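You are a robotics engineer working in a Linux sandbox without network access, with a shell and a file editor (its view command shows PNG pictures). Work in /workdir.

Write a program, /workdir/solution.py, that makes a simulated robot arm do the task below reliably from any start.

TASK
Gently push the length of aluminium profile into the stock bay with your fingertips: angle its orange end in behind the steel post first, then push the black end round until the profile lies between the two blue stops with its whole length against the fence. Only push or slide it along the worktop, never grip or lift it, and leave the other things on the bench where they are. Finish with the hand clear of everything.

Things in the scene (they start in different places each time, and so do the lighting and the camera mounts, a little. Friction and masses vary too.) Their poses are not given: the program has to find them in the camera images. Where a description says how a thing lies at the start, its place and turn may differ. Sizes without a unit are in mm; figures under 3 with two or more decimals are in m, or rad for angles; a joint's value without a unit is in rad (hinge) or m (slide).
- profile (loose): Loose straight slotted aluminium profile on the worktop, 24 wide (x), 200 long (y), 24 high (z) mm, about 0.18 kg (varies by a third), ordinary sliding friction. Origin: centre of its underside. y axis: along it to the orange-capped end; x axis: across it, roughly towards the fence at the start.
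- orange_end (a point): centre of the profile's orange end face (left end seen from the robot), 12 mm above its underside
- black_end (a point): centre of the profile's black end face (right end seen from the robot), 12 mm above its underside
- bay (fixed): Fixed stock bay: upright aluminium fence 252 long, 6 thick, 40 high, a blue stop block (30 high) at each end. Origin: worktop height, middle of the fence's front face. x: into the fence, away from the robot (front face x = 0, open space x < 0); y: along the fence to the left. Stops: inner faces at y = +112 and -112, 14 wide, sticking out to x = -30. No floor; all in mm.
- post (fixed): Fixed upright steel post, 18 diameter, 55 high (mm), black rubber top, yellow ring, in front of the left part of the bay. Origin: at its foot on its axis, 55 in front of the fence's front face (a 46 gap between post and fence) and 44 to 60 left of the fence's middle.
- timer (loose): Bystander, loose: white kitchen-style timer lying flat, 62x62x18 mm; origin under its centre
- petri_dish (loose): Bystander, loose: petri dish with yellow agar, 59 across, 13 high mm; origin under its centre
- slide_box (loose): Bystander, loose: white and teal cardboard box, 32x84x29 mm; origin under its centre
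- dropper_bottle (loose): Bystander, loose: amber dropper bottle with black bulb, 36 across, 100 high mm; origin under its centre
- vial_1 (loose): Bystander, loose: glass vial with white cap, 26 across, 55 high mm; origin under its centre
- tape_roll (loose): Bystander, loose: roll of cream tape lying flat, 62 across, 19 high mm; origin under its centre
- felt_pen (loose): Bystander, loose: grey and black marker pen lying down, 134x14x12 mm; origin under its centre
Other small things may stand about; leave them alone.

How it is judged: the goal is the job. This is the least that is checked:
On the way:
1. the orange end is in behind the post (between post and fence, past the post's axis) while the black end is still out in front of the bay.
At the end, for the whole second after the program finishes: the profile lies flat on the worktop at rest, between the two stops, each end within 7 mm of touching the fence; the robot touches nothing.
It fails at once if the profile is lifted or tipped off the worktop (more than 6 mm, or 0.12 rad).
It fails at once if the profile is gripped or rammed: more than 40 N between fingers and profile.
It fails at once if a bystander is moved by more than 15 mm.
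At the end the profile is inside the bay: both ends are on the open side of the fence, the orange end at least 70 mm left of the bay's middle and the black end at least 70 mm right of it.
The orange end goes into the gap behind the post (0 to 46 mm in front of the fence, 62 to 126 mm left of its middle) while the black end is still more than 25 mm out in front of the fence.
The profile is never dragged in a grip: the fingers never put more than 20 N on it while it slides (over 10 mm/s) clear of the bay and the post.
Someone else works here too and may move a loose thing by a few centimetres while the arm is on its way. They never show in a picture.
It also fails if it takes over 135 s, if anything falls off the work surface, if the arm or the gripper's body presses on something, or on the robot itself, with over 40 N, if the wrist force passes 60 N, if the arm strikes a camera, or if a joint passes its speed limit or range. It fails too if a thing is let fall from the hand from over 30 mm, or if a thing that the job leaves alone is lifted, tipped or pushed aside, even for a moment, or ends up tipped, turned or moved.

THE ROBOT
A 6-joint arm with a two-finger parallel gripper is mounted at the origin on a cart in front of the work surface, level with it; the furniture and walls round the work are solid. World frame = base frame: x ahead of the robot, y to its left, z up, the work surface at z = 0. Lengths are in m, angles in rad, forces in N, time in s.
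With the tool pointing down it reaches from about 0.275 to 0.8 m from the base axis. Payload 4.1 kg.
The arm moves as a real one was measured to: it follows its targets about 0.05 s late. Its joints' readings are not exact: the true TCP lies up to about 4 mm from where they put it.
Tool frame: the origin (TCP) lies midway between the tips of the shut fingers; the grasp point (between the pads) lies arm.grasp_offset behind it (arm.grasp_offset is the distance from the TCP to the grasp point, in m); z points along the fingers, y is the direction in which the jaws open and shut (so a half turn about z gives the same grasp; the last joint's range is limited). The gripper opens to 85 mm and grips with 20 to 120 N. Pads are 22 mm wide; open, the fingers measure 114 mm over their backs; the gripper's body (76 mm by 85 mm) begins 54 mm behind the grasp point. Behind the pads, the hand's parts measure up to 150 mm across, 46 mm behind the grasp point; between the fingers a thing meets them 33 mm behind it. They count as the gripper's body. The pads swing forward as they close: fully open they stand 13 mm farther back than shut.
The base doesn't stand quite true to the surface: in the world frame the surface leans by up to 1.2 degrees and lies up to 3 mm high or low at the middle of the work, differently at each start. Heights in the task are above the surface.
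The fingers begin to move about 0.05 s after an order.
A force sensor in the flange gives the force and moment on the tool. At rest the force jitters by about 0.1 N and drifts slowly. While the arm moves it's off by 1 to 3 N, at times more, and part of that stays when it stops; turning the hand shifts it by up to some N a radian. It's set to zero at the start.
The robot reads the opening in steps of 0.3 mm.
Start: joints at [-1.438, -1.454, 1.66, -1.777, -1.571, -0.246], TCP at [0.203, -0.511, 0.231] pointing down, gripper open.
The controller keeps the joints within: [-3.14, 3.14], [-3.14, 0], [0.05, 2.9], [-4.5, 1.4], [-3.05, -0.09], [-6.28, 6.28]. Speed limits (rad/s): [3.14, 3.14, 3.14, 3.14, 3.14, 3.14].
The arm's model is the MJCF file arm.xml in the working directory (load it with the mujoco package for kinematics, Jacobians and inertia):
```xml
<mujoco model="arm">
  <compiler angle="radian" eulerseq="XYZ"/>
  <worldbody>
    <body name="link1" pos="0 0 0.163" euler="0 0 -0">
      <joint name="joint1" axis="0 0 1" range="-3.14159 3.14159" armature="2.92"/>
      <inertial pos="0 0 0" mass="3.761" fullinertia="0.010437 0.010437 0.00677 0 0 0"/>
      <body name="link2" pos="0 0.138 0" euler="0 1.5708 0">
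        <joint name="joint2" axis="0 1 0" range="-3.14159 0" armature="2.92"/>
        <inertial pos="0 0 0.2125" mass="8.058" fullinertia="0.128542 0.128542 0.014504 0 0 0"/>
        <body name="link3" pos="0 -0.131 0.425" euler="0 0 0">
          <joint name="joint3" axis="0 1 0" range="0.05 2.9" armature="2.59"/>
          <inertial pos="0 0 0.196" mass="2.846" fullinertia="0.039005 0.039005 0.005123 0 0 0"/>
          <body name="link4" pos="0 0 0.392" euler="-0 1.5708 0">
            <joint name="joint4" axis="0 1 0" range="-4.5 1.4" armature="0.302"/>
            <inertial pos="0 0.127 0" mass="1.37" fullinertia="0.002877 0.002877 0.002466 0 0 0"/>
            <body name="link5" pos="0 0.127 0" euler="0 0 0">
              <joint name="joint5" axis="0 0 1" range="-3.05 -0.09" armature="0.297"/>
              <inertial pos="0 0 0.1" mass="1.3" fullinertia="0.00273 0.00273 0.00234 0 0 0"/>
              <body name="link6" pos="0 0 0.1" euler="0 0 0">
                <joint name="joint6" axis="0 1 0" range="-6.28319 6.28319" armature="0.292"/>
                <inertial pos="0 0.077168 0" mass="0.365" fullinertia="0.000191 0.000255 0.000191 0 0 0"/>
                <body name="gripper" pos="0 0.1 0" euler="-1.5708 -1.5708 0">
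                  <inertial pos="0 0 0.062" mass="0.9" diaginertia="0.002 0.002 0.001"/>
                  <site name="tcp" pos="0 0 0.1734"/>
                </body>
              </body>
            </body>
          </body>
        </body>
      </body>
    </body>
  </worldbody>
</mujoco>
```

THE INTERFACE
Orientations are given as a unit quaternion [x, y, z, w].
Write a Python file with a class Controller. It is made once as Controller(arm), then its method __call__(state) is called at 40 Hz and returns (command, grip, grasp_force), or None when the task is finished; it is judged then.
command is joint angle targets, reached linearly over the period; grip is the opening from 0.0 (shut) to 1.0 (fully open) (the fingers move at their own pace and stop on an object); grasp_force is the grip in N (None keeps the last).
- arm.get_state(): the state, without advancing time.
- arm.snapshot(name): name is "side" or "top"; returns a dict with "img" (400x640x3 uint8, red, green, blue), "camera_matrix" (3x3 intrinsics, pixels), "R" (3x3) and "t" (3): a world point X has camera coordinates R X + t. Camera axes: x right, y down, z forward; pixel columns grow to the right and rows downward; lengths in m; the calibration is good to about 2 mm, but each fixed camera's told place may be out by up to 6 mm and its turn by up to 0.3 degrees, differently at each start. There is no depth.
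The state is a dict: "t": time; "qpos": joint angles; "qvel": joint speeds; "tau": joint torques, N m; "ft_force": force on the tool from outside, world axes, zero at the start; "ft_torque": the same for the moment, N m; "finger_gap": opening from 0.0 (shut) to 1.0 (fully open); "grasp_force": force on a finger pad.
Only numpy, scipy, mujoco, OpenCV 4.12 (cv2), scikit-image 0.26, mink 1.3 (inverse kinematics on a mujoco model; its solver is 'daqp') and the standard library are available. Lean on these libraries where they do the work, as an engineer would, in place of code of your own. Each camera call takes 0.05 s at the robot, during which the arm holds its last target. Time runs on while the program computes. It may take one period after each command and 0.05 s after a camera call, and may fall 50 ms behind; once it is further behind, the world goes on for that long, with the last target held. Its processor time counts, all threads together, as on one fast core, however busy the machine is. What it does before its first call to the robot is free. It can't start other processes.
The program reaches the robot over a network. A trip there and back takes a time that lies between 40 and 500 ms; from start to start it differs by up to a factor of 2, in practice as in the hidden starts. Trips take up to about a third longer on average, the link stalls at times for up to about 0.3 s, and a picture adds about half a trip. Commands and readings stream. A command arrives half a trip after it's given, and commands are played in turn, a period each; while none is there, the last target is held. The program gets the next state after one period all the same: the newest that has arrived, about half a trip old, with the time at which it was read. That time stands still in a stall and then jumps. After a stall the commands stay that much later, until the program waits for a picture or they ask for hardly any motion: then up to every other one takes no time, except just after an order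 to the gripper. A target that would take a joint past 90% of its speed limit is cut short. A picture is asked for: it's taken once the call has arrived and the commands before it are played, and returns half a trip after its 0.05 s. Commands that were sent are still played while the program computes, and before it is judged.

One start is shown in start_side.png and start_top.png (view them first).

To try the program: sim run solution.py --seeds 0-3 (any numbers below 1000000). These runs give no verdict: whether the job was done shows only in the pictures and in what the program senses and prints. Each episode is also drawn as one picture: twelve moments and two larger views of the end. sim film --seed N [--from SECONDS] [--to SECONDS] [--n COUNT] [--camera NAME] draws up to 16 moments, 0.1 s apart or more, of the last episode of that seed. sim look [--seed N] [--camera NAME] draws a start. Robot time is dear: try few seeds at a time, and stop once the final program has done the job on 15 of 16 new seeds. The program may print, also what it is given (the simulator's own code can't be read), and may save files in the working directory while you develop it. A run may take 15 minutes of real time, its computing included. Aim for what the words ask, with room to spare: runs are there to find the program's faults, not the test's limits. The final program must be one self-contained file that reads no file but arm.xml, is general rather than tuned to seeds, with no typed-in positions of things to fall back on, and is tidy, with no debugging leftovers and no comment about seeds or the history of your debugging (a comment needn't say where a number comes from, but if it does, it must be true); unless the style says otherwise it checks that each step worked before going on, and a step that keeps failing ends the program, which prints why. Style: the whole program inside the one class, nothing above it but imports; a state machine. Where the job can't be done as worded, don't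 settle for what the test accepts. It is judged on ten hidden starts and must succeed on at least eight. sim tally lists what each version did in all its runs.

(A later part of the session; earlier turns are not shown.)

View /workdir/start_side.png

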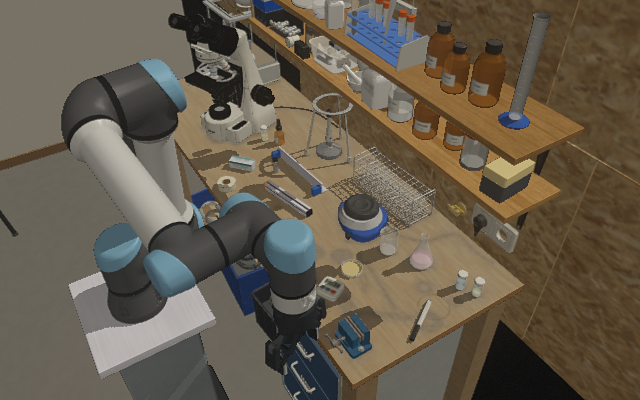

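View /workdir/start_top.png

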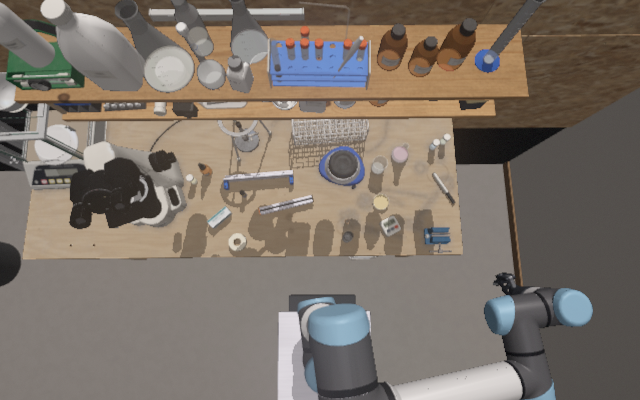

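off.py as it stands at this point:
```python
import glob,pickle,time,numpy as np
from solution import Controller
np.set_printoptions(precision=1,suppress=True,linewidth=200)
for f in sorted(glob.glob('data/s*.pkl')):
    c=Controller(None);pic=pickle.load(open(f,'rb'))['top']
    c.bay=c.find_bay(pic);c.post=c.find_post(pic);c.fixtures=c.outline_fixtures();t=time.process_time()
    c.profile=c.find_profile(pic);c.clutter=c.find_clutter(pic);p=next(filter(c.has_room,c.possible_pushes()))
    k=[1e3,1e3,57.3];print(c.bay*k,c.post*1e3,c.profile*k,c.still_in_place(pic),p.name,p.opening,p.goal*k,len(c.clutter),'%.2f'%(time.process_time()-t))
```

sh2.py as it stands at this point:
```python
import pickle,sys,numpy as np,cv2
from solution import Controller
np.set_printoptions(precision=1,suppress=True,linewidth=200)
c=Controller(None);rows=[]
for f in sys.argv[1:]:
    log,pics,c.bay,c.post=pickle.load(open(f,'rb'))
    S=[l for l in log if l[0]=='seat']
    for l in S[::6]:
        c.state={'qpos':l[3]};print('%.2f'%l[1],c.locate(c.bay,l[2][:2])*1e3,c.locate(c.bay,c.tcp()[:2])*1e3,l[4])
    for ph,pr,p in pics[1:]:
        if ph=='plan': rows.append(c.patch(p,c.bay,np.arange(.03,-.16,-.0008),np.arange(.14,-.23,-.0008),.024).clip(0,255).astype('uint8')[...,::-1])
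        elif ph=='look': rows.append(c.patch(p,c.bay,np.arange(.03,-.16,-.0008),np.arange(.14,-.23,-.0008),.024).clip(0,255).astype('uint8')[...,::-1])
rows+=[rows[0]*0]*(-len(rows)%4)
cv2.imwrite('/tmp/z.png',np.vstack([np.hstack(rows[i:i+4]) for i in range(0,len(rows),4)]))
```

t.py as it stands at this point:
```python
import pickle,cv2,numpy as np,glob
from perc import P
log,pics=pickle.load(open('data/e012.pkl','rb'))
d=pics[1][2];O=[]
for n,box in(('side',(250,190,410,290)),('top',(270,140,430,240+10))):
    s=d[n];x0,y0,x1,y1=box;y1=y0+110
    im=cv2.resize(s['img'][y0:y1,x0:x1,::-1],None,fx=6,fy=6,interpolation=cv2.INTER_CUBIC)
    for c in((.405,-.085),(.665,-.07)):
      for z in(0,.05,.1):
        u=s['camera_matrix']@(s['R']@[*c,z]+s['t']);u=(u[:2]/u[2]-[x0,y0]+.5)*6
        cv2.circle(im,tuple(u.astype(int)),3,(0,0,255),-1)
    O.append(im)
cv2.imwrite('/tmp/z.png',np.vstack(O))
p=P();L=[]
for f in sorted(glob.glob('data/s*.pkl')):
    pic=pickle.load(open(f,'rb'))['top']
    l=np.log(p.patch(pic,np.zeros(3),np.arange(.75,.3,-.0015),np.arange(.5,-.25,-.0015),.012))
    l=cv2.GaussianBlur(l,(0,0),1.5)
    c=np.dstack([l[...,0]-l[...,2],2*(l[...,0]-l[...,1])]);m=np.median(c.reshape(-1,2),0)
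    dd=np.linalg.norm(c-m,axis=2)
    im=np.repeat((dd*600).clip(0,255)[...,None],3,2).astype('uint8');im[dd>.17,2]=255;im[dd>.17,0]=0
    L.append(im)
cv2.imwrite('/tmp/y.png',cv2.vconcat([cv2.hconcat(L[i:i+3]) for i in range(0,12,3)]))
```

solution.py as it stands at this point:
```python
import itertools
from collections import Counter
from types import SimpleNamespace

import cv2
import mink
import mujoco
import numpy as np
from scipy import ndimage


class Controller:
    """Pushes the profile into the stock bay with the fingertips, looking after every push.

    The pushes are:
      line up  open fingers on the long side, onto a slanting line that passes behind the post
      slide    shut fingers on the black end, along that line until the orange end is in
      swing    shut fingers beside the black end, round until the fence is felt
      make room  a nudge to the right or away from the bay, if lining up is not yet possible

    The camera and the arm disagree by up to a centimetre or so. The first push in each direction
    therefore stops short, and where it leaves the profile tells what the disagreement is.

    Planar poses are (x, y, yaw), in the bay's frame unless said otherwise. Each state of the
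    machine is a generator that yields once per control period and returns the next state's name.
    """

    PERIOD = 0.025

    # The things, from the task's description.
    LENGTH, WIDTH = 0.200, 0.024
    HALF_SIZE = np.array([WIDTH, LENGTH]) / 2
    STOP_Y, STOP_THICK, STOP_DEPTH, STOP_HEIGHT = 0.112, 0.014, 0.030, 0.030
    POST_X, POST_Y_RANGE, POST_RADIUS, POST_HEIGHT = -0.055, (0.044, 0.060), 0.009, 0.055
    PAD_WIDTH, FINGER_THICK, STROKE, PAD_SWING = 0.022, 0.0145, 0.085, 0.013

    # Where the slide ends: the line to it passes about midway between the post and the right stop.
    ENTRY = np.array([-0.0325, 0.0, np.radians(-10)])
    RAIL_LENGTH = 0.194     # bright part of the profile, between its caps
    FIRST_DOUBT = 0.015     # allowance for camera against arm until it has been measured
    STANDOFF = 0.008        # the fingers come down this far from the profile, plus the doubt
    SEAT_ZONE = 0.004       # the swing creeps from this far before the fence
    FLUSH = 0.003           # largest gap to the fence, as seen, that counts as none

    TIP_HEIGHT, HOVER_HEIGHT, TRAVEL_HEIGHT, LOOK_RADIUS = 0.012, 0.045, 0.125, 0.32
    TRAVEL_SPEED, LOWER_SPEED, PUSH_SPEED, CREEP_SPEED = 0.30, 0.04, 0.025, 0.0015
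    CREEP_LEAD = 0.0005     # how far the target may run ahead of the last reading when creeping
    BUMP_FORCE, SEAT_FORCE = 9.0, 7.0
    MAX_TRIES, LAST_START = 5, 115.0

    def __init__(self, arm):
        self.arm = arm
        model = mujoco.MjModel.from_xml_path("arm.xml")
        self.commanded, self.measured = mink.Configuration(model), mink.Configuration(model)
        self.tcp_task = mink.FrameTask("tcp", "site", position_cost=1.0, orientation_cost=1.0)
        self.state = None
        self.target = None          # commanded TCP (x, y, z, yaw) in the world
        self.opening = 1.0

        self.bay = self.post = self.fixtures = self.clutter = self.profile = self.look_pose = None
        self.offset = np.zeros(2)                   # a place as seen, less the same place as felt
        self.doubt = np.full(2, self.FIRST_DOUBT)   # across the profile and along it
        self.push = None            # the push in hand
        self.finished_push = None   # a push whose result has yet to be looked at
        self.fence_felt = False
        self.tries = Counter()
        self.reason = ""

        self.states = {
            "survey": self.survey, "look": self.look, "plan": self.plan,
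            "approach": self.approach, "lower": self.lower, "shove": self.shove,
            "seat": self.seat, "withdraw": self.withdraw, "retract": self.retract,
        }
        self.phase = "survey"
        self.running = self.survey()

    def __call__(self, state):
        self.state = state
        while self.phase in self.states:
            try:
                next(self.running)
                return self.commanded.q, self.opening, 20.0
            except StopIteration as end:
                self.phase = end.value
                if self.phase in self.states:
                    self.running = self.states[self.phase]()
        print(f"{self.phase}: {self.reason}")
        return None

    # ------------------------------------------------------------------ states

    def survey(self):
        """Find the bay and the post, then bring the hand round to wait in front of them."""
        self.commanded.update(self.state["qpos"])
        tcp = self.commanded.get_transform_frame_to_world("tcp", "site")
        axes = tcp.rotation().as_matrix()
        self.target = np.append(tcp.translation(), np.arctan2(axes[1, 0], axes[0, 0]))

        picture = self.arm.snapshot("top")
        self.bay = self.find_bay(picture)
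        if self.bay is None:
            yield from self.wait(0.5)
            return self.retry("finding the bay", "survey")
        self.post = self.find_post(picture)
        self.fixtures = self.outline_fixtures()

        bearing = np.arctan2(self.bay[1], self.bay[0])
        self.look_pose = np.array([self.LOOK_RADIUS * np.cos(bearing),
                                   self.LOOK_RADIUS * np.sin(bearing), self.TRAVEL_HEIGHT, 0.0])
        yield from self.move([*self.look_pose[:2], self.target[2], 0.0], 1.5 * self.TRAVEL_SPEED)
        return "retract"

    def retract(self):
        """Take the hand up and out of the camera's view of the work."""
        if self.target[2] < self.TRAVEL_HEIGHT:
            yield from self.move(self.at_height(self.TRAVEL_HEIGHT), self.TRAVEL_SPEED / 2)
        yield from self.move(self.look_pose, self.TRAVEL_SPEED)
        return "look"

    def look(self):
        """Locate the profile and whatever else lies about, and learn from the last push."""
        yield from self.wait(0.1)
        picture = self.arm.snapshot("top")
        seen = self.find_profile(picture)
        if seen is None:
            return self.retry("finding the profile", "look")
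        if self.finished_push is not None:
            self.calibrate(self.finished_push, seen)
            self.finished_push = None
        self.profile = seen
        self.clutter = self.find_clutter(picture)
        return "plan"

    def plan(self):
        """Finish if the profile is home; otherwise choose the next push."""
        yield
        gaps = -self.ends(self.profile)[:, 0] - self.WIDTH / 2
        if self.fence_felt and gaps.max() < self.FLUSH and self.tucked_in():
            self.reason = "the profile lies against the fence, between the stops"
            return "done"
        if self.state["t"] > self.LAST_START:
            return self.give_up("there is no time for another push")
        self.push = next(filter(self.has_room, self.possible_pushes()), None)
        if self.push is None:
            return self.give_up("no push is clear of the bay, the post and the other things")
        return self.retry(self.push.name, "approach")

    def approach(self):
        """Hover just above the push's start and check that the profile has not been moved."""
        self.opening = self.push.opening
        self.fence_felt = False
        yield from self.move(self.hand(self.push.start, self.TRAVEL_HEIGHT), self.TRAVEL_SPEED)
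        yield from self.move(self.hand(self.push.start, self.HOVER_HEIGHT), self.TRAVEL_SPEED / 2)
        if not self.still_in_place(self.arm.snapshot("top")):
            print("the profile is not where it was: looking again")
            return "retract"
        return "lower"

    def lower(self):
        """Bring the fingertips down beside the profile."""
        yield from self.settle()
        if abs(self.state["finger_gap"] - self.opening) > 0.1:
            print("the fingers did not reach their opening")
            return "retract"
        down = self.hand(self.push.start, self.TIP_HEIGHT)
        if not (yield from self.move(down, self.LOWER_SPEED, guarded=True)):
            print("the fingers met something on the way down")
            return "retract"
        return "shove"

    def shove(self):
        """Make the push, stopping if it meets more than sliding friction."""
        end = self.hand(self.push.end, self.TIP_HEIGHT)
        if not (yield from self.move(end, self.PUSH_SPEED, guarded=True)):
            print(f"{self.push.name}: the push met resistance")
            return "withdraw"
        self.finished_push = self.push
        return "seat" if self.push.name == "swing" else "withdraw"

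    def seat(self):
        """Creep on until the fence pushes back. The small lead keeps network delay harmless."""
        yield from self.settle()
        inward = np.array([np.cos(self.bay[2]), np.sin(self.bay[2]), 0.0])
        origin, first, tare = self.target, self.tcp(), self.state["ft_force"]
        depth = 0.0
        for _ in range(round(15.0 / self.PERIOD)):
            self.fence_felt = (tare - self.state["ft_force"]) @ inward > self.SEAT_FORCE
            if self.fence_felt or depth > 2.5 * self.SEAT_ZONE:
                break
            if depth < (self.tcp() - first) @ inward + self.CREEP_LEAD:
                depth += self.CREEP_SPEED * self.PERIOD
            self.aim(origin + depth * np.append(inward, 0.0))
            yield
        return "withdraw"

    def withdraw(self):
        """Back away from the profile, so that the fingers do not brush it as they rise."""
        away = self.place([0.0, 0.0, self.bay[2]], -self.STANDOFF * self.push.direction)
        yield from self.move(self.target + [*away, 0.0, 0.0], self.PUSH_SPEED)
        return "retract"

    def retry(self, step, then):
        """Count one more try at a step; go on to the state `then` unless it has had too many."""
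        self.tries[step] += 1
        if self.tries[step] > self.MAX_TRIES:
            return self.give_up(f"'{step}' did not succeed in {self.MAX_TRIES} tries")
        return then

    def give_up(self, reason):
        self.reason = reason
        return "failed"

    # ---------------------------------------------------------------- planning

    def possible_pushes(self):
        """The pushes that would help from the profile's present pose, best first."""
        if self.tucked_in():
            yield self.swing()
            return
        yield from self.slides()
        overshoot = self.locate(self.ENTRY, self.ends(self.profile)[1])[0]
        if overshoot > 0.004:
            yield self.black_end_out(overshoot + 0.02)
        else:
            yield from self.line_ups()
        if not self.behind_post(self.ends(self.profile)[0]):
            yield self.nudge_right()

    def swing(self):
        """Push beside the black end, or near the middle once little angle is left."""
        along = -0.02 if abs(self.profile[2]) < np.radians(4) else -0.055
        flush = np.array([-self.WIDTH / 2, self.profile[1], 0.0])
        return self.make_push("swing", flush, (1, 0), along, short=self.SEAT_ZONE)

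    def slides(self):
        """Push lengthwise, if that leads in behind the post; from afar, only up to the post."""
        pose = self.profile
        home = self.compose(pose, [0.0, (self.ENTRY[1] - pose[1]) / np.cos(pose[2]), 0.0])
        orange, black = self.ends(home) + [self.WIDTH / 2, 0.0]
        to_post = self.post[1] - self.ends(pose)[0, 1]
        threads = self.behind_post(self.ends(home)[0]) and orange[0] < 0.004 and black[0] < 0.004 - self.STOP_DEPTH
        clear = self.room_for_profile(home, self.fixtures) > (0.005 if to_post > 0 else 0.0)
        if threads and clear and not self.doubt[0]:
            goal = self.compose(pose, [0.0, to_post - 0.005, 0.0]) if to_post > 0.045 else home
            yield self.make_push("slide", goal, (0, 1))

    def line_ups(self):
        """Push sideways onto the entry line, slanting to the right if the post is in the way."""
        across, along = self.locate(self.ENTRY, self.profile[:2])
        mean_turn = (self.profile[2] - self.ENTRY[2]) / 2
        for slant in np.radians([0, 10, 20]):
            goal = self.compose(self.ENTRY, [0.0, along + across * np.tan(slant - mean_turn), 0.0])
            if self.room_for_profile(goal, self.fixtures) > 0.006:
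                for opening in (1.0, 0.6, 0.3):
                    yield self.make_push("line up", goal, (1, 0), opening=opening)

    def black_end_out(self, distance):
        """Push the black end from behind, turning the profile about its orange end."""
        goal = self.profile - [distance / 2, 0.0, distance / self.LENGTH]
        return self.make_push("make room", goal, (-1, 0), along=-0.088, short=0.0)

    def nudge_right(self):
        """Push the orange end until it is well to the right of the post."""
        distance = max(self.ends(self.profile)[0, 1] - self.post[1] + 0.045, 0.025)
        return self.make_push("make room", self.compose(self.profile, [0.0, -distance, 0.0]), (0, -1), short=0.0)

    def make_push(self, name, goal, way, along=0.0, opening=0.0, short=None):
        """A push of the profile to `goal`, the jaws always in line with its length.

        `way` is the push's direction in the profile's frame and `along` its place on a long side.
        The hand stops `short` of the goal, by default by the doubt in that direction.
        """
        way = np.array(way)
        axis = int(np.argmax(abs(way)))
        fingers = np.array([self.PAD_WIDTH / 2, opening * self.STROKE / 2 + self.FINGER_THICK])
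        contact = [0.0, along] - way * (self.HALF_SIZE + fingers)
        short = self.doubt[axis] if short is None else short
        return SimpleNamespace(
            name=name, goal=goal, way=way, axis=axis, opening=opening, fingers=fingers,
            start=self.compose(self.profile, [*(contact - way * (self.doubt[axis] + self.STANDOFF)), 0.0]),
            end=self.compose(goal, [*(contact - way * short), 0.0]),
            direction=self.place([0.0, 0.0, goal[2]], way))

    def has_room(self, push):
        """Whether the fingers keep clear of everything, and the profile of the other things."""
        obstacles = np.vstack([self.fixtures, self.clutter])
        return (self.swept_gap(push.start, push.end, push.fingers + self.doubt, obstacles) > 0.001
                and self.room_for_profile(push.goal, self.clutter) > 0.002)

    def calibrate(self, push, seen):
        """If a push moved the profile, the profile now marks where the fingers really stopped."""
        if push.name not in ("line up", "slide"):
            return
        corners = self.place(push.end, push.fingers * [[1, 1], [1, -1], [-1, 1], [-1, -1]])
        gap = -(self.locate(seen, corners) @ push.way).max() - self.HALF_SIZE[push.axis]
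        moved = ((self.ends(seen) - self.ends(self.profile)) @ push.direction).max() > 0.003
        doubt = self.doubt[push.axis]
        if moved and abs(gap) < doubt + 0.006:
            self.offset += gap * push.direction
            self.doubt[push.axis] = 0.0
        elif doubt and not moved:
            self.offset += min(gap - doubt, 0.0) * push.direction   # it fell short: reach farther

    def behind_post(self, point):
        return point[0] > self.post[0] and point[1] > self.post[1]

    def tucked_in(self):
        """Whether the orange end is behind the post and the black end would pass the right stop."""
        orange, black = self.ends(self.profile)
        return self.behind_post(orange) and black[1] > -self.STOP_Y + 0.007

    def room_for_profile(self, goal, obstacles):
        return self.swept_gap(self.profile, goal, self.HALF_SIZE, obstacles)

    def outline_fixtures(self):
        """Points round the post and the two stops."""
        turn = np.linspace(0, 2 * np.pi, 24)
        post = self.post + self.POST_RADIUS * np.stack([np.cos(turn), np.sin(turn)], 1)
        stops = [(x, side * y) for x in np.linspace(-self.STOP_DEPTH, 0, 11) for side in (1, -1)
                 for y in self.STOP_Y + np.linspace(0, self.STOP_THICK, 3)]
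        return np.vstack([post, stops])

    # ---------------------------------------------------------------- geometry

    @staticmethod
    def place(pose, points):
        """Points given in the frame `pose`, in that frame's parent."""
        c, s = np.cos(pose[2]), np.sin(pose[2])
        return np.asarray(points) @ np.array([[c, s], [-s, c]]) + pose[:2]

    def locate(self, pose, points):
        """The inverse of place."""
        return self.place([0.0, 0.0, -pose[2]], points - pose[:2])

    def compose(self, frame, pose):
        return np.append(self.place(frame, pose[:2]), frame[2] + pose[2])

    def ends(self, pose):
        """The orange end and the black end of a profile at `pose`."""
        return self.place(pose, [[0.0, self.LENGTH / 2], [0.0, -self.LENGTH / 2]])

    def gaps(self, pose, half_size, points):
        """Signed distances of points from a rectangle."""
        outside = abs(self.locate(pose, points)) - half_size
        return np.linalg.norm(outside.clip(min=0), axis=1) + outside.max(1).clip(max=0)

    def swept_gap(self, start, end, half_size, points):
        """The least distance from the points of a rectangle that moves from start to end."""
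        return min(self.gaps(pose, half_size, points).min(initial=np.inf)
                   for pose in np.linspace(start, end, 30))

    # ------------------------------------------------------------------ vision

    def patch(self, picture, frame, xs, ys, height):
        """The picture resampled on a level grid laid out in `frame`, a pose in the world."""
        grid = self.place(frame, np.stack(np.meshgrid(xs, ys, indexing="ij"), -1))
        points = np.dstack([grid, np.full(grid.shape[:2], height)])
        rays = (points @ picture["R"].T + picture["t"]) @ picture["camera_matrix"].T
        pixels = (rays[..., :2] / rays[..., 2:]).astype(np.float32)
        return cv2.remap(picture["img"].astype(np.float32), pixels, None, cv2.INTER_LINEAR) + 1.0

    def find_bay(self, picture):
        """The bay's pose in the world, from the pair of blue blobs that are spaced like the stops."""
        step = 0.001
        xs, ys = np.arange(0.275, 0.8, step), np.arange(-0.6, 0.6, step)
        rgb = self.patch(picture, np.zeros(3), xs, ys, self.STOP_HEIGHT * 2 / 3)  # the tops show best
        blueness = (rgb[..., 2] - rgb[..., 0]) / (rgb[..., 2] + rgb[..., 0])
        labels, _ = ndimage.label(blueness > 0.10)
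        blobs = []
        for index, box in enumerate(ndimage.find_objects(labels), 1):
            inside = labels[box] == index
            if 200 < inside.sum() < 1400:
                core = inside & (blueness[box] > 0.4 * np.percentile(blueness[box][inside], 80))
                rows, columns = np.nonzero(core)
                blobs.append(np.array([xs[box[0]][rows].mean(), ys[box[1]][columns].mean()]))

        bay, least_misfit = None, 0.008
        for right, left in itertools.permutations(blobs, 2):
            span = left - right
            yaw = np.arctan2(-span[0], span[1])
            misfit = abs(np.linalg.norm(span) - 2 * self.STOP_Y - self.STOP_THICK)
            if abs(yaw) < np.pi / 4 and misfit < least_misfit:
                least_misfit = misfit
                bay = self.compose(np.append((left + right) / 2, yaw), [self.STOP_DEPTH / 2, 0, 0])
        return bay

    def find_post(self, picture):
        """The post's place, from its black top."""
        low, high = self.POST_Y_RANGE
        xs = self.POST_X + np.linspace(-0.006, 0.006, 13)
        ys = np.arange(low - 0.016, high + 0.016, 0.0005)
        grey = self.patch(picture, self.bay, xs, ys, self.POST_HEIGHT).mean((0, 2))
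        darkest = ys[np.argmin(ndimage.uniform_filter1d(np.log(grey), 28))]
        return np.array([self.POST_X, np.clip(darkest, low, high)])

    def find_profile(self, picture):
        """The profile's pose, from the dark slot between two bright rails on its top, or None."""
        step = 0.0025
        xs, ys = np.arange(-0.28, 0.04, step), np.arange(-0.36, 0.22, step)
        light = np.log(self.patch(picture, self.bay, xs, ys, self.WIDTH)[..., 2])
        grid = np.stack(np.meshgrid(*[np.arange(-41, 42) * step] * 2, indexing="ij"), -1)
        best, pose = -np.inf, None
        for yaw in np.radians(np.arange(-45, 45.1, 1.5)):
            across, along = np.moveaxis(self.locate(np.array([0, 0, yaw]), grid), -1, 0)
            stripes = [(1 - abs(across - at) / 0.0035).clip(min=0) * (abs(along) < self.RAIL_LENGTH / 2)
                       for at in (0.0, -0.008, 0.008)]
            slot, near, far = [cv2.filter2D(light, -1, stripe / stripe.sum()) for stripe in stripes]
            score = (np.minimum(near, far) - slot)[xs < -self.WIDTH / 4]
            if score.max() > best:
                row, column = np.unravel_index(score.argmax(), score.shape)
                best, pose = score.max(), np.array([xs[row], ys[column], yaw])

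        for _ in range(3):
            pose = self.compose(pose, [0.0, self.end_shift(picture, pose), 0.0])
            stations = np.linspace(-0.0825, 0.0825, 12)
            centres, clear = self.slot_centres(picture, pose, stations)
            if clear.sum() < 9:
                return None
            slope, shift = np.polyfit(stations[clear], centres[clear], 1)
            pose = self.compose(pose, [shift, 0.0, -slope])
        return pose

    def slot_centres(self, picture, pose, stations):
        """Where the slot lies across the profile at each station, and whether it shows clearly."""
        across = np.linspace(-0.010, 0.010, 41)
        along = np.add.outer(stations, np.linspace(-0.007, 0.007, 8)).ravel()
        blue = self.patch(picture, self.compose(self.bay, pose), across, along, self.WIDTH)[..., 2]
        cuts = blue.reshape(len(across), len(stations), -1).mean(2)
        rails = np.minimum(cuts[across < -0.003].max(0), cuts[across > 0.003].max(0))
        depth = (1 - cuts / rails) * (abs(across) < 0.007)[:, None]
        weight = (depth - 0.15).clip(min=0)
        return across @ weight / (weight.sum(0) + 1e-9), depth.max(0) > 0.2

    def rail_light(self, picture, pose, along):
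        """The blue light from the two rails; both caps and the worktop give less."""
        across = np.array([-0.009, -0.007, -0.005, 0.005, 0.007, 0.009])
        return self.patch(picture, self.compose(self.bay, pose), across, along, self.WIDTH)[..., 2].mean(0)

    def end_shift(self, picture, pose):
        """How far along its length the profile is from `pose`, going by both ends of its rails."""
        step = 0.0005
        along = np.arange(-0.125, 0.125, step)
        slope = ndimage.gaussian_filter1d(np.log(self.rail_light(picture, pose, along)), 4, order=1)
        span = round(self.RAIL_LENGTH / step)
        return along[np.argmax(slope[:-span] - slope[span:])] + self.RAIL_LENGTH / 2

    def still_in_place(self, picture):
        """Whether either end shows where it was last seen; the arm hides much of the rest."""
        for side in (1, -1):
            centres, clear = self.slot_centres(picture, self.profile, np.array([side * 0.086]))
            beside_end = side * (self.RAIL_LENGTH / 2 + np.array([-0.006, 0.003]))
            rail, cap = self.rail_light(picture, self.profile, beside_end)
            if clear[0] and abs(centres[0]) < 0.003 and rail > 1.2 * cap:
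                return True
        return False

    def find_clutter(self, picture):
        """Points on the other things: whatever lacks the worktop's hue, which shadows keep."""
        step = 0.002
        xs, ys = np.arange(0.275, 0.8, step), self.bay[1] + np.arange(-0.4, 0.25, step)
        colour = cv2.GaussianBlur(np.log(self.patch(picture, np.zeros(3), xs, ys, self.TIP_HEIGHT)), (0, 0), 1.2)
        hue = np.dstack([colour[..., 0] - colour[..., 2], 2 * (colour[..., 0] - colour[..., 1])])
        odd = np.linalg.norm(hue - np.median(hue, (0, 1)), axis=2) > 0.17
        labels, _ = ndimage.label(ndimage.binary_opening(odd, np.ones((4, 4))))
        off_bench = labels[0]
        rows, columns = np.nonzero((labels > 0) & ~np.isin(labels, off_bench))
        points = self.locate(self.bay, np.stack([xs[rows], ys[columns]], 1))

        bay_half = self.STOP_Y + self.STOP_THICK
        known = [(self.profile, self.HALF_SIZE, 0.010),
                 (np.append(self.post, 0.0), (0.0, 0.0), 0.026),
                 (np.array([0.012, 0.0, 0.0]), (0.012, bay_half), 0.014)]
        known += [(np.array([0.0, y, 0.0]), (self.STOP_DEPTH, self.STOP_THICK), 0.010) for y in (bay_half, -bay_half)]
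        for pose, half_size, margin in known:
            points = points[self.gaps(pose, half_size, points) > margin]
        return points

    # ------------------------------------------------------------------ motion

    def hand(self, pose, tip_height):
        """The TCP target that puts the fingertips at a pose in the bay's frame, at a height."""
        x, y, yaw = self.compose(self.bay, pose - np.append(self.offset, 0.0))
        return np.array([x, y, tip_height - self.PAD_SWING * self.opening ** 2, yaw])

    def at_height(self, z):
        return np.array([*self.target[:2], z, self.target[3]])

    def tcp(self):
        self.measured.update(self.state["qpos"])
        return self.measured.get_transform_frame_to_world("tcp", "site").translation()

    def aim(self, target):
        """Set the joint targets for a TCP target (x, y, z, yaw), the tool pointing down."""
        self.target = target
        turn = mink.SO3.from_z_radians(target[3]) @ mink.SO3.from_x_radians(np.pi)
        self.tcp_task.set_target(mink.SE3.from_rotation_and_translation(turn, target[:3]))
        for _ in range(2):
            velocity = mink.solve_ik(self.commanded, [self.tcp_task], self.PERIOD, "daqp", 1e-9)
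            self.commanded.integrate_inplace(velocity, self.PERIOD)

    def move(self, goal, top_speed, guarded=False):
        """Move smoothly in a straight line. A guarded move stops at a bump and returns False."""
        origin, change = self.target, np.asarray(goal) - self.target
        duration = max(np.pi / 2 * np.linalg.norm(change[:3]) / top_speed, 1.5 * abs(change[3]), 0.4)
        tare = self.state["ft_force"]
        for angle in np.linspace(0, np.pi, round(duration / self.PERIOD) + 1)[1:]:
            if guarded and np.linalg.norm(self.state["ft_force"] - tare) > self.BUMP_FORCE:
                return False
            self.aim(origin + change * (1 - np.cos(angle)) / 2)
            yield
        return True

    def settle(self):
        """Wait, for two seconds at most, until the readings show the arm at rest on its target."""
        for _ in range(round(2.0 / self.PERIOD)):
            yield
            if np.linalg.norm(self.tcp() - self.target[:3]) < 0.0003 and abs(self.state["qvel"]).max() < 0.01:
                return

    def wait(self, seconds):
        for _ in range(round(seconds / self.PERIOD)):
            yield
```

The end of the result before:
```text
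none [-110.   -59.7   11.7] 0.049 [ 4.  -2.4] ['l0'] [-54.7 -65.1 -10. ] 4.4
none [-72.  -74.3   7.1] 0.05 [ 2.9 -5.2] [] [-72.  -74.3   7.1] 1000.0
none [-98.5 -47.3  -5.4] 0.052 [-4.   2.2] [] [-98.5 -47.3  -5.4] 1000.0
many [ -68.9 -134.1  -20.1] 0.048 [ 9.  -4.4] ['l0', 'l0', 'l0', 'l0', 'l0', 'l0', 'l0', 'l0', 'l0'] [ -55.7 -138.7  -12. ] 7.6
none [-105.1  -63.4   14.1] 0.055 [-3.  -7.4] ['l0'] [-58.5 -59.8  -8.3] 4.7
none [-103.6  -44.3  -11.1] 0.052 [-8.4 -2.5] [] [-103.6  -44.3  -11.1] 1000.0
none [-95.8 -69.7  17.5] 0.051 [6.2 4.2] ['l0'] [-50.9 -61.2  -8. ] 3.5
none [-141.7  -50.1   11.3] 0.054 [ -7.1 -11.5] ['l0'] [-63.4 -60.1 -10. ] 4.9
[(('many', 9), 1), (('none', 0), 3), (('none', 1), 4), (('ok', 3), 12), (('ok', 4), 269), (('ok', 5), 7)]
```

```bash
cd /workdir; python - <<'E'
s=open('solution.py').read()
s=s.replace('''        overshoot = self.locate(self.ENTRY, self.ends(self.profile)[1])[0]
        if overshoot > 0.004:
            yield self.black_end_out(overshoot + 0.02)
        else:
            yield from self.line_ups()
        if not self.behind_post(self.ends(self.profile)[0]):
            yield self.nudge_right()
''','''        orange, black = self.ends(self.profile)
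        overshoot = self.locate(self.ENTRY, black)[0]
        if overshoot > 0.004:
            yield self.black_end_out(overshoot + 0.02)
        else:
            yield from self.line_ups(slants=(0, 10, 20), margin=0.009)
        if not self.behind_post(orange):
            yield self.nudge_right()
        yield from self.line_ups(slants=(0, 10, 20, 28), margin=0.003)
''')
s=s.replace("def line_ups(self):","def line_ups(self, slants, margin):").replace("np.radians([0, 10, 20])","np.radians(slants)").replace("self.fixtures) > 0.006:","self.fixtures) > margin:")
s=s.replace('''        clear = self.room_for_profile(home, self.fixtures) > (0.005 if to_post > 0 else 0.0)
''','''        clear = self.room_for_profile(home, self.fixtures) > (0.005 if to_post > 0 else 0.0)
''')
open('solution.py','w').write(s)
E
python mc.py; python off.py; cat solution.py devtail.py > dev.py;  sim run dev.py --seeds 20-25
```

```text
ok [ -68.9 -134.1  -20.1] 0.048 [ 9.  -4.4] ['l0', 'm1', 'm1', 'm1', 'l0', 's1', 's1'] [-33.2  -1.3 -10.1] 9.1
[(('ok', 3), 8), (('ok', 4), 267), (('ok', 5), 21), (('ok', 6), 1), (('ok', 7), 1)]
[583.  225.   -6.9] [-55.   58.5] [-112.3  -82.5  -11.4] True line up 1.0 [-49.2 -94.5 -10. ] 9952 0.43
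[609.  197.9   6. ] [-55.   49.5] [-110.  -113.5    1. ] True line up 1.0 [ -53.3 -118.   -10. ] 11008 0.41
[605.6 185.   -5.7] [-55.   55.5] [-119.8  -93.    -8.1] True line up 1.0 [ -50.8 -104.   -10. ] 9212 0.40
[553.2 265.2   1.6] [-55.  50.] [-108.2 -110.    -0.1] True line up 1.0 [ -52.8 -114.9  -10. ] 10210 0.41
[641.6 281.8  -5.8] [-55.  49.] [-103.   -94.5   -0.8] True line up 1.0 [-50.  -99.5 -10. ] 10248 0.41
[634.6 167.9  -3.4] [-55.   48.5] [-125.2  -80.5   -6. ] True line up 1.0 [-48.6 -91.3 -10. ] 11068 0.51
[560.6 256.6  -1.8] [-55.  52.] [-108.4 -111.6    8.2] True line up 1.0 [ -52.3 -112.5  -10. ] 10576 0.47
[599.1 275.2  -3.9] [-55.  56.] [-106.6 -100.1   -4.9] True line up 1.0 [ -51.4 -107.2  -10. ] 10016 0.45
[647.8 276.7   4.3] [-55.  59.] [-125.2  -97.5  -10.5] True line up 1.0 [ -52.  -110.7  -10. ] 10543 0.41
[601.9 185.4  -5.2] [-55.  45.] [-114.9  -82.    -3.6] True line up 1.0 [-48.4 -89.9 -10. ] 10206 0.42
[601.6 192.6   4. ] [-55.  50.] [-123.2  -98.    -5.7] True line up 1.0 [ -51.5 -107.8  -10. ] 9813 0.39
[586.3 248.3  -6.3] [-55.  58.] [-101.9  -91.5    0.4] True line up 1.0 [-49.4 -95.9 -10. ] 11764 0.41
seed 20: ran (73.37 s, 1.83 s of it while the program computed)
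  peaks (forces smoothed over 0.04 s; joint_speed as a share of its limit): {'wrist_N': 9.62, 'joint_speed': 0.48}
  printed:
    bay [572.9 282.    0.7] post [-0.055  0.048]
    3.6 seen [-108.   -97.5   -5.5] off [0. 0.] peak 0.0 | line up 0.6 goal [ -51.  -105.2  -10. ]
    15.5 seen [ -69.2 -101.6  -10.2] off [-3.6  0.6] peak 2.7 | line up 1.0 goal [ -51.  -104.8  -10. ]
    25.2 seen [ -50.8 -105.4  -10.2] off [-3.5  0.6] peak 2.2 | slide 0.0 goal [-42.  -56.2 -10.2]
    37.5 seen [-45.8 -76.4 -10.2] off [-4.5 -4.9] peak 2.3 | slide 0.0 goal [-31.9   0.  -10.2]
    51.2 seen [-32.4  -0.  -10.4] off [-4.5 -5. ] peak 2.5 | swing 0.0 goal [-12.  -0.   0.]
      seat True 4.7 mm
    70.5 seen [-12.1  -0.    0.1] off [-4.5 -5. ] peak 9.4 done: the profile lies against the fence, between the stops
seed 21: ran (6.06 s, 0.77 s of it while the program computed)
  peaks (forces smoothed over 0.04 s; joint_speed as a share of its limit): {'wrist_N': 2.26, 'joint_speed': 0.49}
  printed:
    bay [594.4 322.4  -5.5] post [-0.055   0.0585]
    3.3 seen [-102.1  -91.5    3.6] off [0. 0.] peak 0.0 failed: no push is clear of the bay, the post and the other things
seed 22: ran (66.92 s, 1.85 s of it while the program computed)
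  peaks (forces smoothed over 0.04 s; joint_speed as a share of its limit): {'wrist_N': 9.4, 'joint_speed': 0.46}
  printed:
    bay [612.5 259.7   2.3] post [-0.055  0.059]
    3.2 seen [-124.8  -94.5  -10.7] off [0. 0.] peak 0.0 | line up 1.0 goal [ -51.5 -107.9  -10. ]
    15.9 seen [ -69.2 -104.6  -10.5] off [-3.5  0.6] peak 2.0 | line up 1.0 goal [ -51.5 -107.8  -10. ]
    25.6 seen [ -50.9 -107.9  -10.5] off [-3.3  0.6] peak 2.2 | slide 0.0 goal [-39.3 -45.4 -10.5]
    38.2 seen [-42.3 -63.  -10.8] off [-3.8 -2.3] peak 2.6 | slide 0.0 goal [-30.3   0.  -10.8]
    50.9 seen [-30.5  -0.5 -10.7] off [-3.9 -2.8] peak 1.7 | swing 0.0 goal [-12.   -0.5   0. ]
      seat True 3.0 mm
    64.6 seen [-12.8  -0.5   0.2] off [-3.9 -2.8] peak 8.7 done: the profile lies against the fence, between the stops
seed 23: ran (67.42 s, 1.85 s of it while the program computed)
  peaks (forces smoothed over 0.04 s; joint_speed as a share of its limit): {'wrist_N': 10.59, 'joint_speed': 0.42}
  printed:
    bay [619.2 173.   -5.3] post [-0.055  0.058]
    3.2 seen [-108.   -98.5   -3.7] off [0. 0.] peak 0.0 | line up 1.0 goal [ -51.1 -105.3  -10. ]
    14.9 seen [ -65.2 -102.5  -10.5] off [ 0. -0.] peak 2.3 | line up 1.0 goal [ -51. -105.  -10.]
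    24.3 seen [ -50.5 -105.4  -10.7] off [-0.1  0. ] peak 1.7 | slide 0.0 goal [-39.4 -46.3 -10.7]
    37.0 seen [-41.8 -64.6 -11.3] off [-0.7 -3.4] peak 2.1 | slide 0.0 goal [-28.9   0.  -11.3]
    49.8 seen [-30.    0.5 -10.6] off [-0.7 -3.3] peak 2.3 | swing 0.0 goal [-12.    0.5   0. ]
      seat True 3.1 mm
    64.7 seen [-12.2   0.5  -0.2] off [-0.7 -3.3] peak 11.6 done: the profile lies against the fence, between the stops
seed 24: ran (61.08 s, 1.78 s of it while the program computed)
  peaks (forces smoothed over 0.04 s; joint_speed as a share of its limit): {'wrist_N': 11.89, 'joint_speed': 0.42}
  printed:
    bay [5.645e+02 1.648e+02 1.000e-01] post [-0.055  0.052]
    3.1 seen [-108.8  -86.5   -2. ] off [0. 0.] peak 0.0 | line up 1.0 goal [-48.9 -92.7 -10. ]
    14.2 seen [-72.4 -90.  -10.5] off [-9.1  1.6] peak 3.0 | line up 1.0 goal [-49.1 -94.2 -10. ]
    23.6 seen [-48.6 -94.4 -10.6] off [-9.1  1.6] peak 2.4 | slide 0.0 goal [-40.7 -52.  -10.6]
    34.7 seen [-41.4 -58.9 -10.9] off [-7.6  9.6] peak 2.8 | slide 0.0 goal [-30.1   0.  -10.9]
    46.5 seen [-31.4  -0.1 -10.2] off [-7.7  9.1] peak 2.2 | swing 0.0 goal [-12.   -0.1   0. ]
      seat True 1.6 mm
    58.6 seen [-13.8  -0.5   0. ] off [-7.7  9.1] peak 11.9 done: the profile lies against the fence, between the stops
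seed 25: ran (72.79 s, 1.64 s of it while the program computed)
  peaks (forces smoothed over 0.04 s; joint_speed as a share of its limit): {'wrist_N': 8.61, 'joint_speed': 0.46}
  printed:
    bay [558.4 253.2  -1.9] post [-0.055   0.0455]
    3.4 seen [-119.6 -107.     9.8] off [0. 0.] peak 0.0 | line up 1.0 goal [ -51.4 -107.1  -10. ]
    15.5 seen [ -73.7 -103.6  -10.3] off [-7.8  1.4] peak 2.4 | line up 1.0 goal [ -51.5 -107.6  -10. ]
    25.3 seen [ -51.3 -107.9  -10.3] off [-7.8  1.4] peak 2.3 | slide 0.0 goal [-42.4 -58.7 -10.3]
    37.2 seen [-45.4 -76.  -10.6] off [-8.3 -1.2] peak 1.9 | slide 0.0 goal [-31.2   0.  -10.6]
    50.6 seen [-31.1  -0.7 -11. ] off [-8.4 -1.9] peak 1.4 | swing 0.0 goal [-12.   -0.7   0. ]
      seat True 6.0 mm
    70.0 seen [-11.1  -1.    0.4] off [-8.4 -1.9] peak 8.8 done: the profile lies against the fence, between the stops
seed 20 drawn, picture: /workdir/pics/film_21_20.png
seed 21 drawn, picture: /workdir/pics/film_21_21.png
seed 22 drawn, picture: /workdir/pics/film_21_22.png
seed 23 drawn, picture: /workdir/pics/film_21_23.png
seed 24 drawn, picture: /workdir/pics/film_21_24.png
seed 25 drawn, picture: /workdir/pics/film_21_25.png
6 run
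```

```bash
cd /workdir; python sh2.py data/r_558_253.pkl data/r_572_281.pkl data/r_572_282.pkl 2>&1 | head -150; python - <<'E'
import pickle,cv2,numpy as np
from solution import Controller
c=Controller(None);log,pics,c.bay,c.post=pickle.load(open('data/r_594_322.pkl','rb'));p=pics[1][2]
c.profile=c.find_profile(p);c.fixtures=c.outline_fixtures();c.clutter=c.find_clutter(p)
r=.0005;im=c.patch(p,c.bay,np.arange(.05,-.26,-r),np.arange(.16,-.26,-r),.012).clip(0,255).astype('uint8')[...,::-1].copy()
px=lambda P:np.round(np.stack([(.16-P[:,1])/r,(.05-P[:,0])/r],1)).astype('int32')
for q in px(c.clutter):cv2.circle(im,tuple(map(int,q)),1,(0,0,255),-1)
for u in c.possible_pushes():
    print(u.name,u.opening,c.swept_gap(u.start,u.end,u.fingers+c.doubt,c.clutter),c.room_for_profile(u.goal,c.clutter))
    cv2.polylines(im,[px(c.place(u.start,u.fingers*[[1,1],[1,-1],[-1,-1],[-1,1]]))],True,(0,255,0))
cv2.imwrite('/tmp/y.png',im)
E
```

View /tmp/y.png

```text
58.01 [-30.6 -53.8] [-36.6 -52.5] [-0.2  0.3 -0.2]
58.08 [-30.6 -53.8] [-35.4 -52.8] [ 0.   0.1 -0.3]
58.23 [-30.6 -53.8] [-33.1 -53.3] [-0.1 -0.1  0.1]
58.41 [-30.6 -53.8] [-31.3 -53.6] [ 0.3  0.1 -0.3]
58.52 [-30.6 -53.8] [-30.7 -53.8] [0.  0.1 0. ]
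58.77 [-30.4 -53.8] [-30.6 -53.8] [-0.2  0.  -0. ]
58.81 [-30.2 -53.8] [-30.6 -53.8] [ 0.1 -0.  -0. ]
58.95 [-30.1 -53.8] [-30.6 -53.8] [0.1 0.1 0.1]
59.17 [-30.  -53.8] [-30.6 -53.8] [-0.2  0.   0.2]
59.36 [-29.8 -53.8] [-30.4 -53.8] [-0.2 -0.   0.2]
59.40 [-29.8 -53.8] [-30.4 -53.8] [-0.1 -0.1  0.2]
59.65 [-29.6 -53.8] [-30.1 -53.8] [-0.3 -0.2  0.1]
59.78 [-29.5 -53.8] [-30.1 -53.8] [ 0.  -0.2  0.3]
59.92 [-29.3 -53.8] [-29.9 -53.8] [-0.  -0.3  0.2]
60.11 [-29.2 -53.8] [-29.8 -53.8] [-0.3 -0.3  0.3]
60.21 [-29.1 -53.8] [-29.7 -53.8] [-0.1 -0.3  0.1]
60.36 [-29.  -53.8] [-29.6 -53.8] [-0.3 -0.2  0.2]
60.52 [-28.7 -53.8] [-29.3 -53.8] [-0.5 -0.3 -0.1]
60.70 [-28.7 -53.8] [-29.3 -53.8] [-0.5 -0.1  0. ]
60.87 [-28.5 -53.8] [-29.1 -53.8] [-0.1 -0.2 -0.3]
61.00 [-28.4 -53.8] [-29.  -53.8] [-0.3 -0.2 -0.1]
61.13 [-28.2 -53.8] [-28.8 -53.8] [-0.4 -0.3 -0.1]
61.24 [-28.1 -53.8] [-28.7 -53.8] [-0.3  0.  -0.1]
61.33 [-28.  -53.8] [-28.6 -53.8] [-0.4 -0.4 -0.1]
61.47 [-27.9 -53.8] [-28.5 -53.8] [-0.3 -0.1 -0.1]
61.75 [-27.7 -53.8] [-28.2 -53.8] [-0.3 -0.3 -0.1]
61.90 [-27.5 -53.8] [-28.1 -53.8] [-0.4 -0.5 -0.2]
62.02 [-27.5 -53.8] [-28.1 -53.8] [-0.3 -0.4  0.2]
62.17 [-27.3 -53.8] [-27.9 -53.8] [-0.5 -0.2 -0.1]
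62.33 [-27.1 -53.8] [-27.7 -53.8] [-0.4 -0.3  0.1]
62.48 [-27.  -53.8] [-27.6 -53.8] [-0.5 -0.1 -0.1]
62.66 [-26.9 -53.8] [-27.5 -53.8] [-0.3 -0.2 -0.2]
62.79 [-26.7 -53.8] [-27.3 -53.8] [-0.2 -0.1 -0.1]
62.94 [-26.6 -53.8] [-27.2 -53.8] [-0.4  0.1  0.1]
63.08 [-26.4 -53.8] [-27.  -53.8] [-0.5  0.1  0.1]
63.23 [-26.3 -53.8] [-26.9 -53.8] [-0.7 -0.2 -0.1]
63.38 [-26.2 -53.8] [-26.8 -53.8] [-1.2 -0.2  0.5]
63.53 [-26.1 -53.8] [-26.7 -53.8] [-2.4 -0.5  1.1]
63.71 [-26.  -53.8] [-26.5 -53.7] [-2.4  0.2  1.1]
63.84 [-25.8 -53.8] [-26.4 -53.7] [-2.2  0.4  1.1]
63.98 [-25.8 -53.8] [-26.4 -53.7] [-2.7  0.4  1.3]
64.14 [-25.7 -53.8] [-26.3 -53.7] [-2.8  0.8  1. ]
64.21 [-25.6 -53.8] [-26.2 -53.6] [-2.8  1.1  0.8]
64.41 [-25.6 -53.8] [-26.1 -53.6] [-2.9  1.5  1. ]
64.58 [-25.5 -53.8] [-26.1 -53.6] [-2.9  1.2  0.8]
64.76 [-25.4 -53.8] [-26.  -53.6] [-3.   1.6  0.6]
64.89 [-25.3 -53.8] [-25.9 -53.6] [-3.1  1.4  1.3]
65.07 [-25.2 -53.8] [-25.8 -53.6] [-2.7  1.8  1.1]
65.20 [-25.2 -53.8] [-25.8 -53.6] [-3.6  1.6  1.3]
65.34 [-25.  -53.8] [-25.6 -53.6] [-3.1  1.5  1. ]
65.47 [-25.  -53.8] [-25.6 -53.6] [-3.1  1.5  1.1]
65.59 [-25.  -53.8] [-25.6 -53.6] [-3.8  1.3  1.6]
65.74 [-24.9 -53.8] [-25.5 -53.6] [-3.2  1.7  1.1]
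65.92 [-24.7 -53.8] [-25.3 -53.6] [-3.1  1.7  1.5]
66.07 [-24.7 -53.8] [-25.3 -53.6] [-2.9  1.9  1. ]
66.20 [-24.7 -53.8] [-25.3 -53.6] [-3.9  1.8  1.9]
66.35 [-24.7 -53.8] [-25.2 -53.6] [-3.2  1.9  1. ]
66.55 [-24.6 -53.8] [-25.2 -53.5] [-5.9  1.6  3. ]
66.70 [-24.6 -53.8] [-25.2 -53.5] [-5.5  1.7  2.9]
66.84 [-24.6 -53.8] [-25.2 -53.5] [-5.7  1.7  2.8]
Traceback (most recent call last):
  File "/workdir/sh2.py", line 6, in <module>
    log,pics,c.bay,c.post=pickle.load(open(f,'rb'))
                                      ~~~~^^^^^^^^
FileNotFoundError: [Errno 2] No such file or directory: 'data/r_572_281.pkl'
line up 1.0 -0.017243237134723935 -0.011997033110404844
line up 0.6 -0.008046907741990447 -0.011997033110404844
line up 0.3 0.001899556683391923 -0.011997033110404844
line up 1.0 -0.017243237134723935 -0.01199591277702177
line up 0.6 -0.00788362037199513 -0.01199591277702177
line up 0.3 0.0025775306477018737 -0.01199591277702177
line up 1.0 -0.017243237134723935 -0.011969071475390568
line up 0.6 -0.00788362037199513 -0.011969071475390568
line up 0.3 0.0025775306477018737 -0.011969071475390568
make room 0.0 -0.0016749499310617748 0.03129922324162064
line up 1.0 -0.017243237134723935 -0.011997033110404844
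line up 0.6 -0.008046907741990447 -0.011997033110404844
line up 0.3 0.001899556683391923 -0.011997033110404844
line up 1.0 -0.017243237134723935 -0.01199591277702177
line up 0.6 -0.00788362037199513 -0.01199591277702177
line up 0.3 0.0025775306477018737 -0.01199591277702177
line up 1.0 -0.017243237134723935 -0.011969071475390568
line up 0.6 -0.00788362037199513 -0.011969071475390568
line up 0.3 0.0025775306477018737 -0.011969071475390568
line up 1.0 -0.017243237134723935 -0.011995494498194887
line up 0.6 -0.00788362037199513 -0.011995494498194887
line up 0.3 0.0025775306477018737 -0.011995494498194887
```

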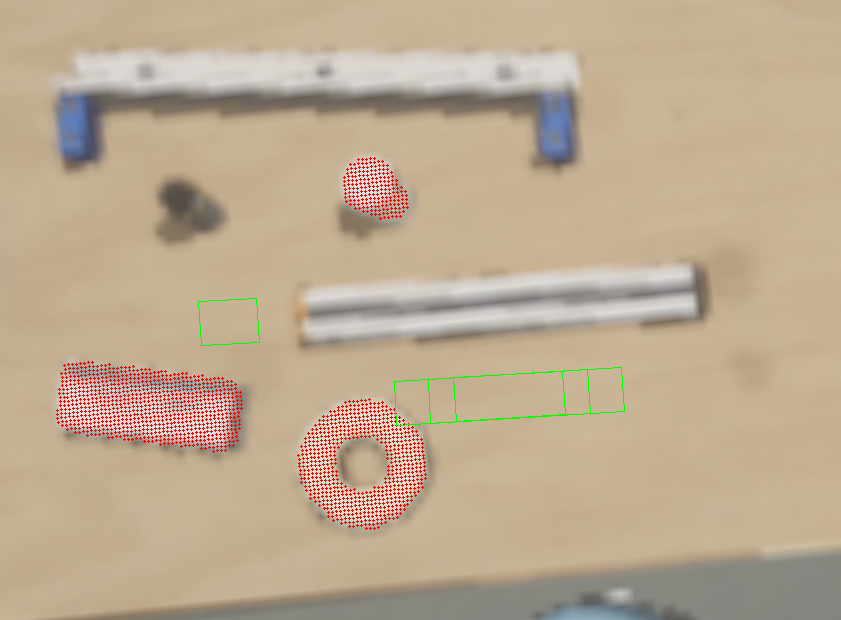

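```bash
cd /workdir; python - <<'E'
import pickle,cv2,numpy as np
log,pics,*_=pickle.load(open('data/r_594_322.pkl','rb'))
cv2.imwrite('/tmp/y.png',np.hstack([cv2.resize(p[2]['img'][140:270,160:330,::-1],None,fx=5,fy=5,interpolation=cv2.INTER_CUBIC) for p in pics]))
from solution import Controller
import glob
c=Controller(None)
for f in sorted(glob.glob('data/r_*')):
    log,pics,c.bay,c.post=pickle.load(open(f,'rb'))
    d=np.abs(pics[0][2]['img'].astype(int)-pics[-1][2]['img']).max(2)[120:250]>40
    print(f,(c.find_profile(pics[0][2])-c.find_profile(pics[1][2])).round(4))
E
```

View /tmp/y.png

View /workdir/pics/film_21_21.png

```text
data/r_558_253.pkl [-0. -0.  0.]
data/r_561_257.pkl [-0. -0.  0.]
data/r_564_164.pkl [-0.  0. -0.]
data/r_572_282.pkl [ 0.     -0.      0.0001]
data/r_587_249.pkl [-0. -0.  0.]
data/r_594_322.pkl [-0. -0.  0.]
data/r_612_259.pkl [-0.  0. -0.]
data/r_619_173.pkl [0.     0.0005 0.0002]
```

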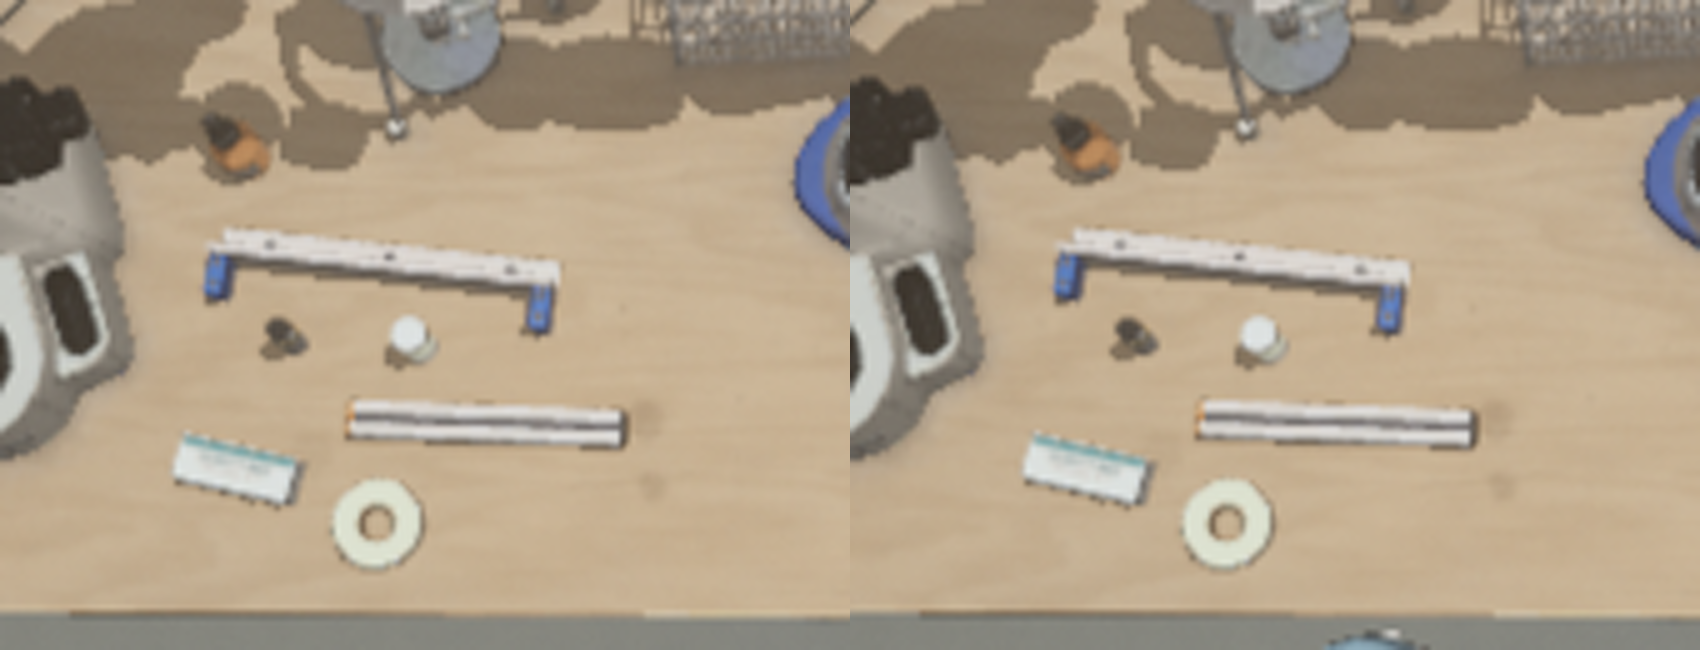

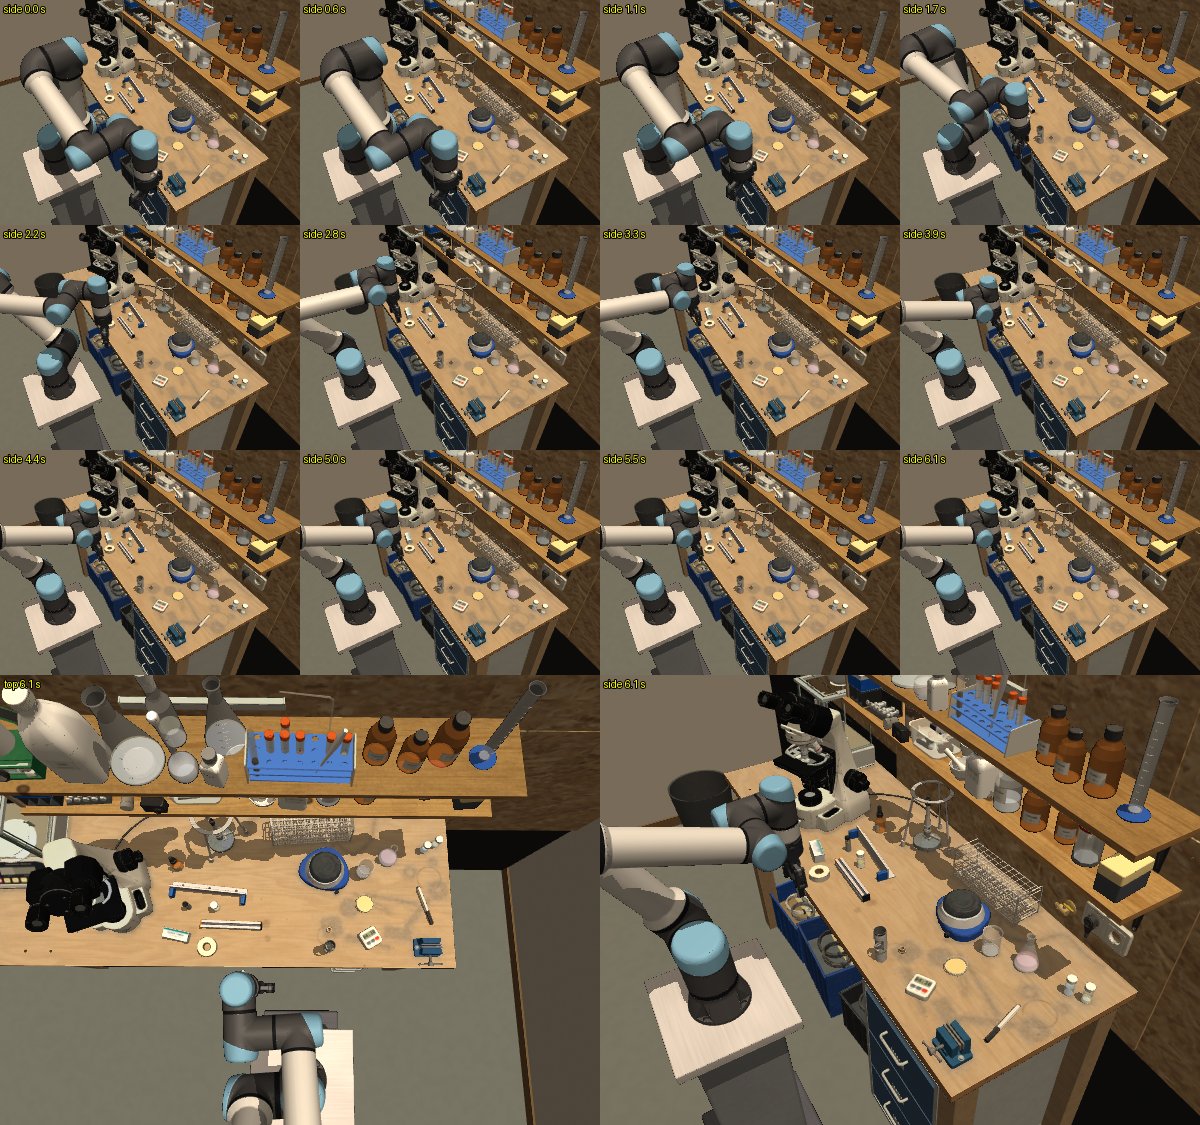

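```bash
cd /workdir; mkdir -p looks; time (for s in $(seq 100 159); do p=$(sim look --seed $s --camera top | sed 's/picture: //'); mv "$p" looks/$s.png || { echo "$p"; break; }; done); python -c "
import cv2;print(cv2.imread('looks/100.png').shape)"; ls looks | wc -l
```

```text
(400, 640, 3)
60

real	3m42.214s
user	0m2.045s
sys	0m0.559s
```

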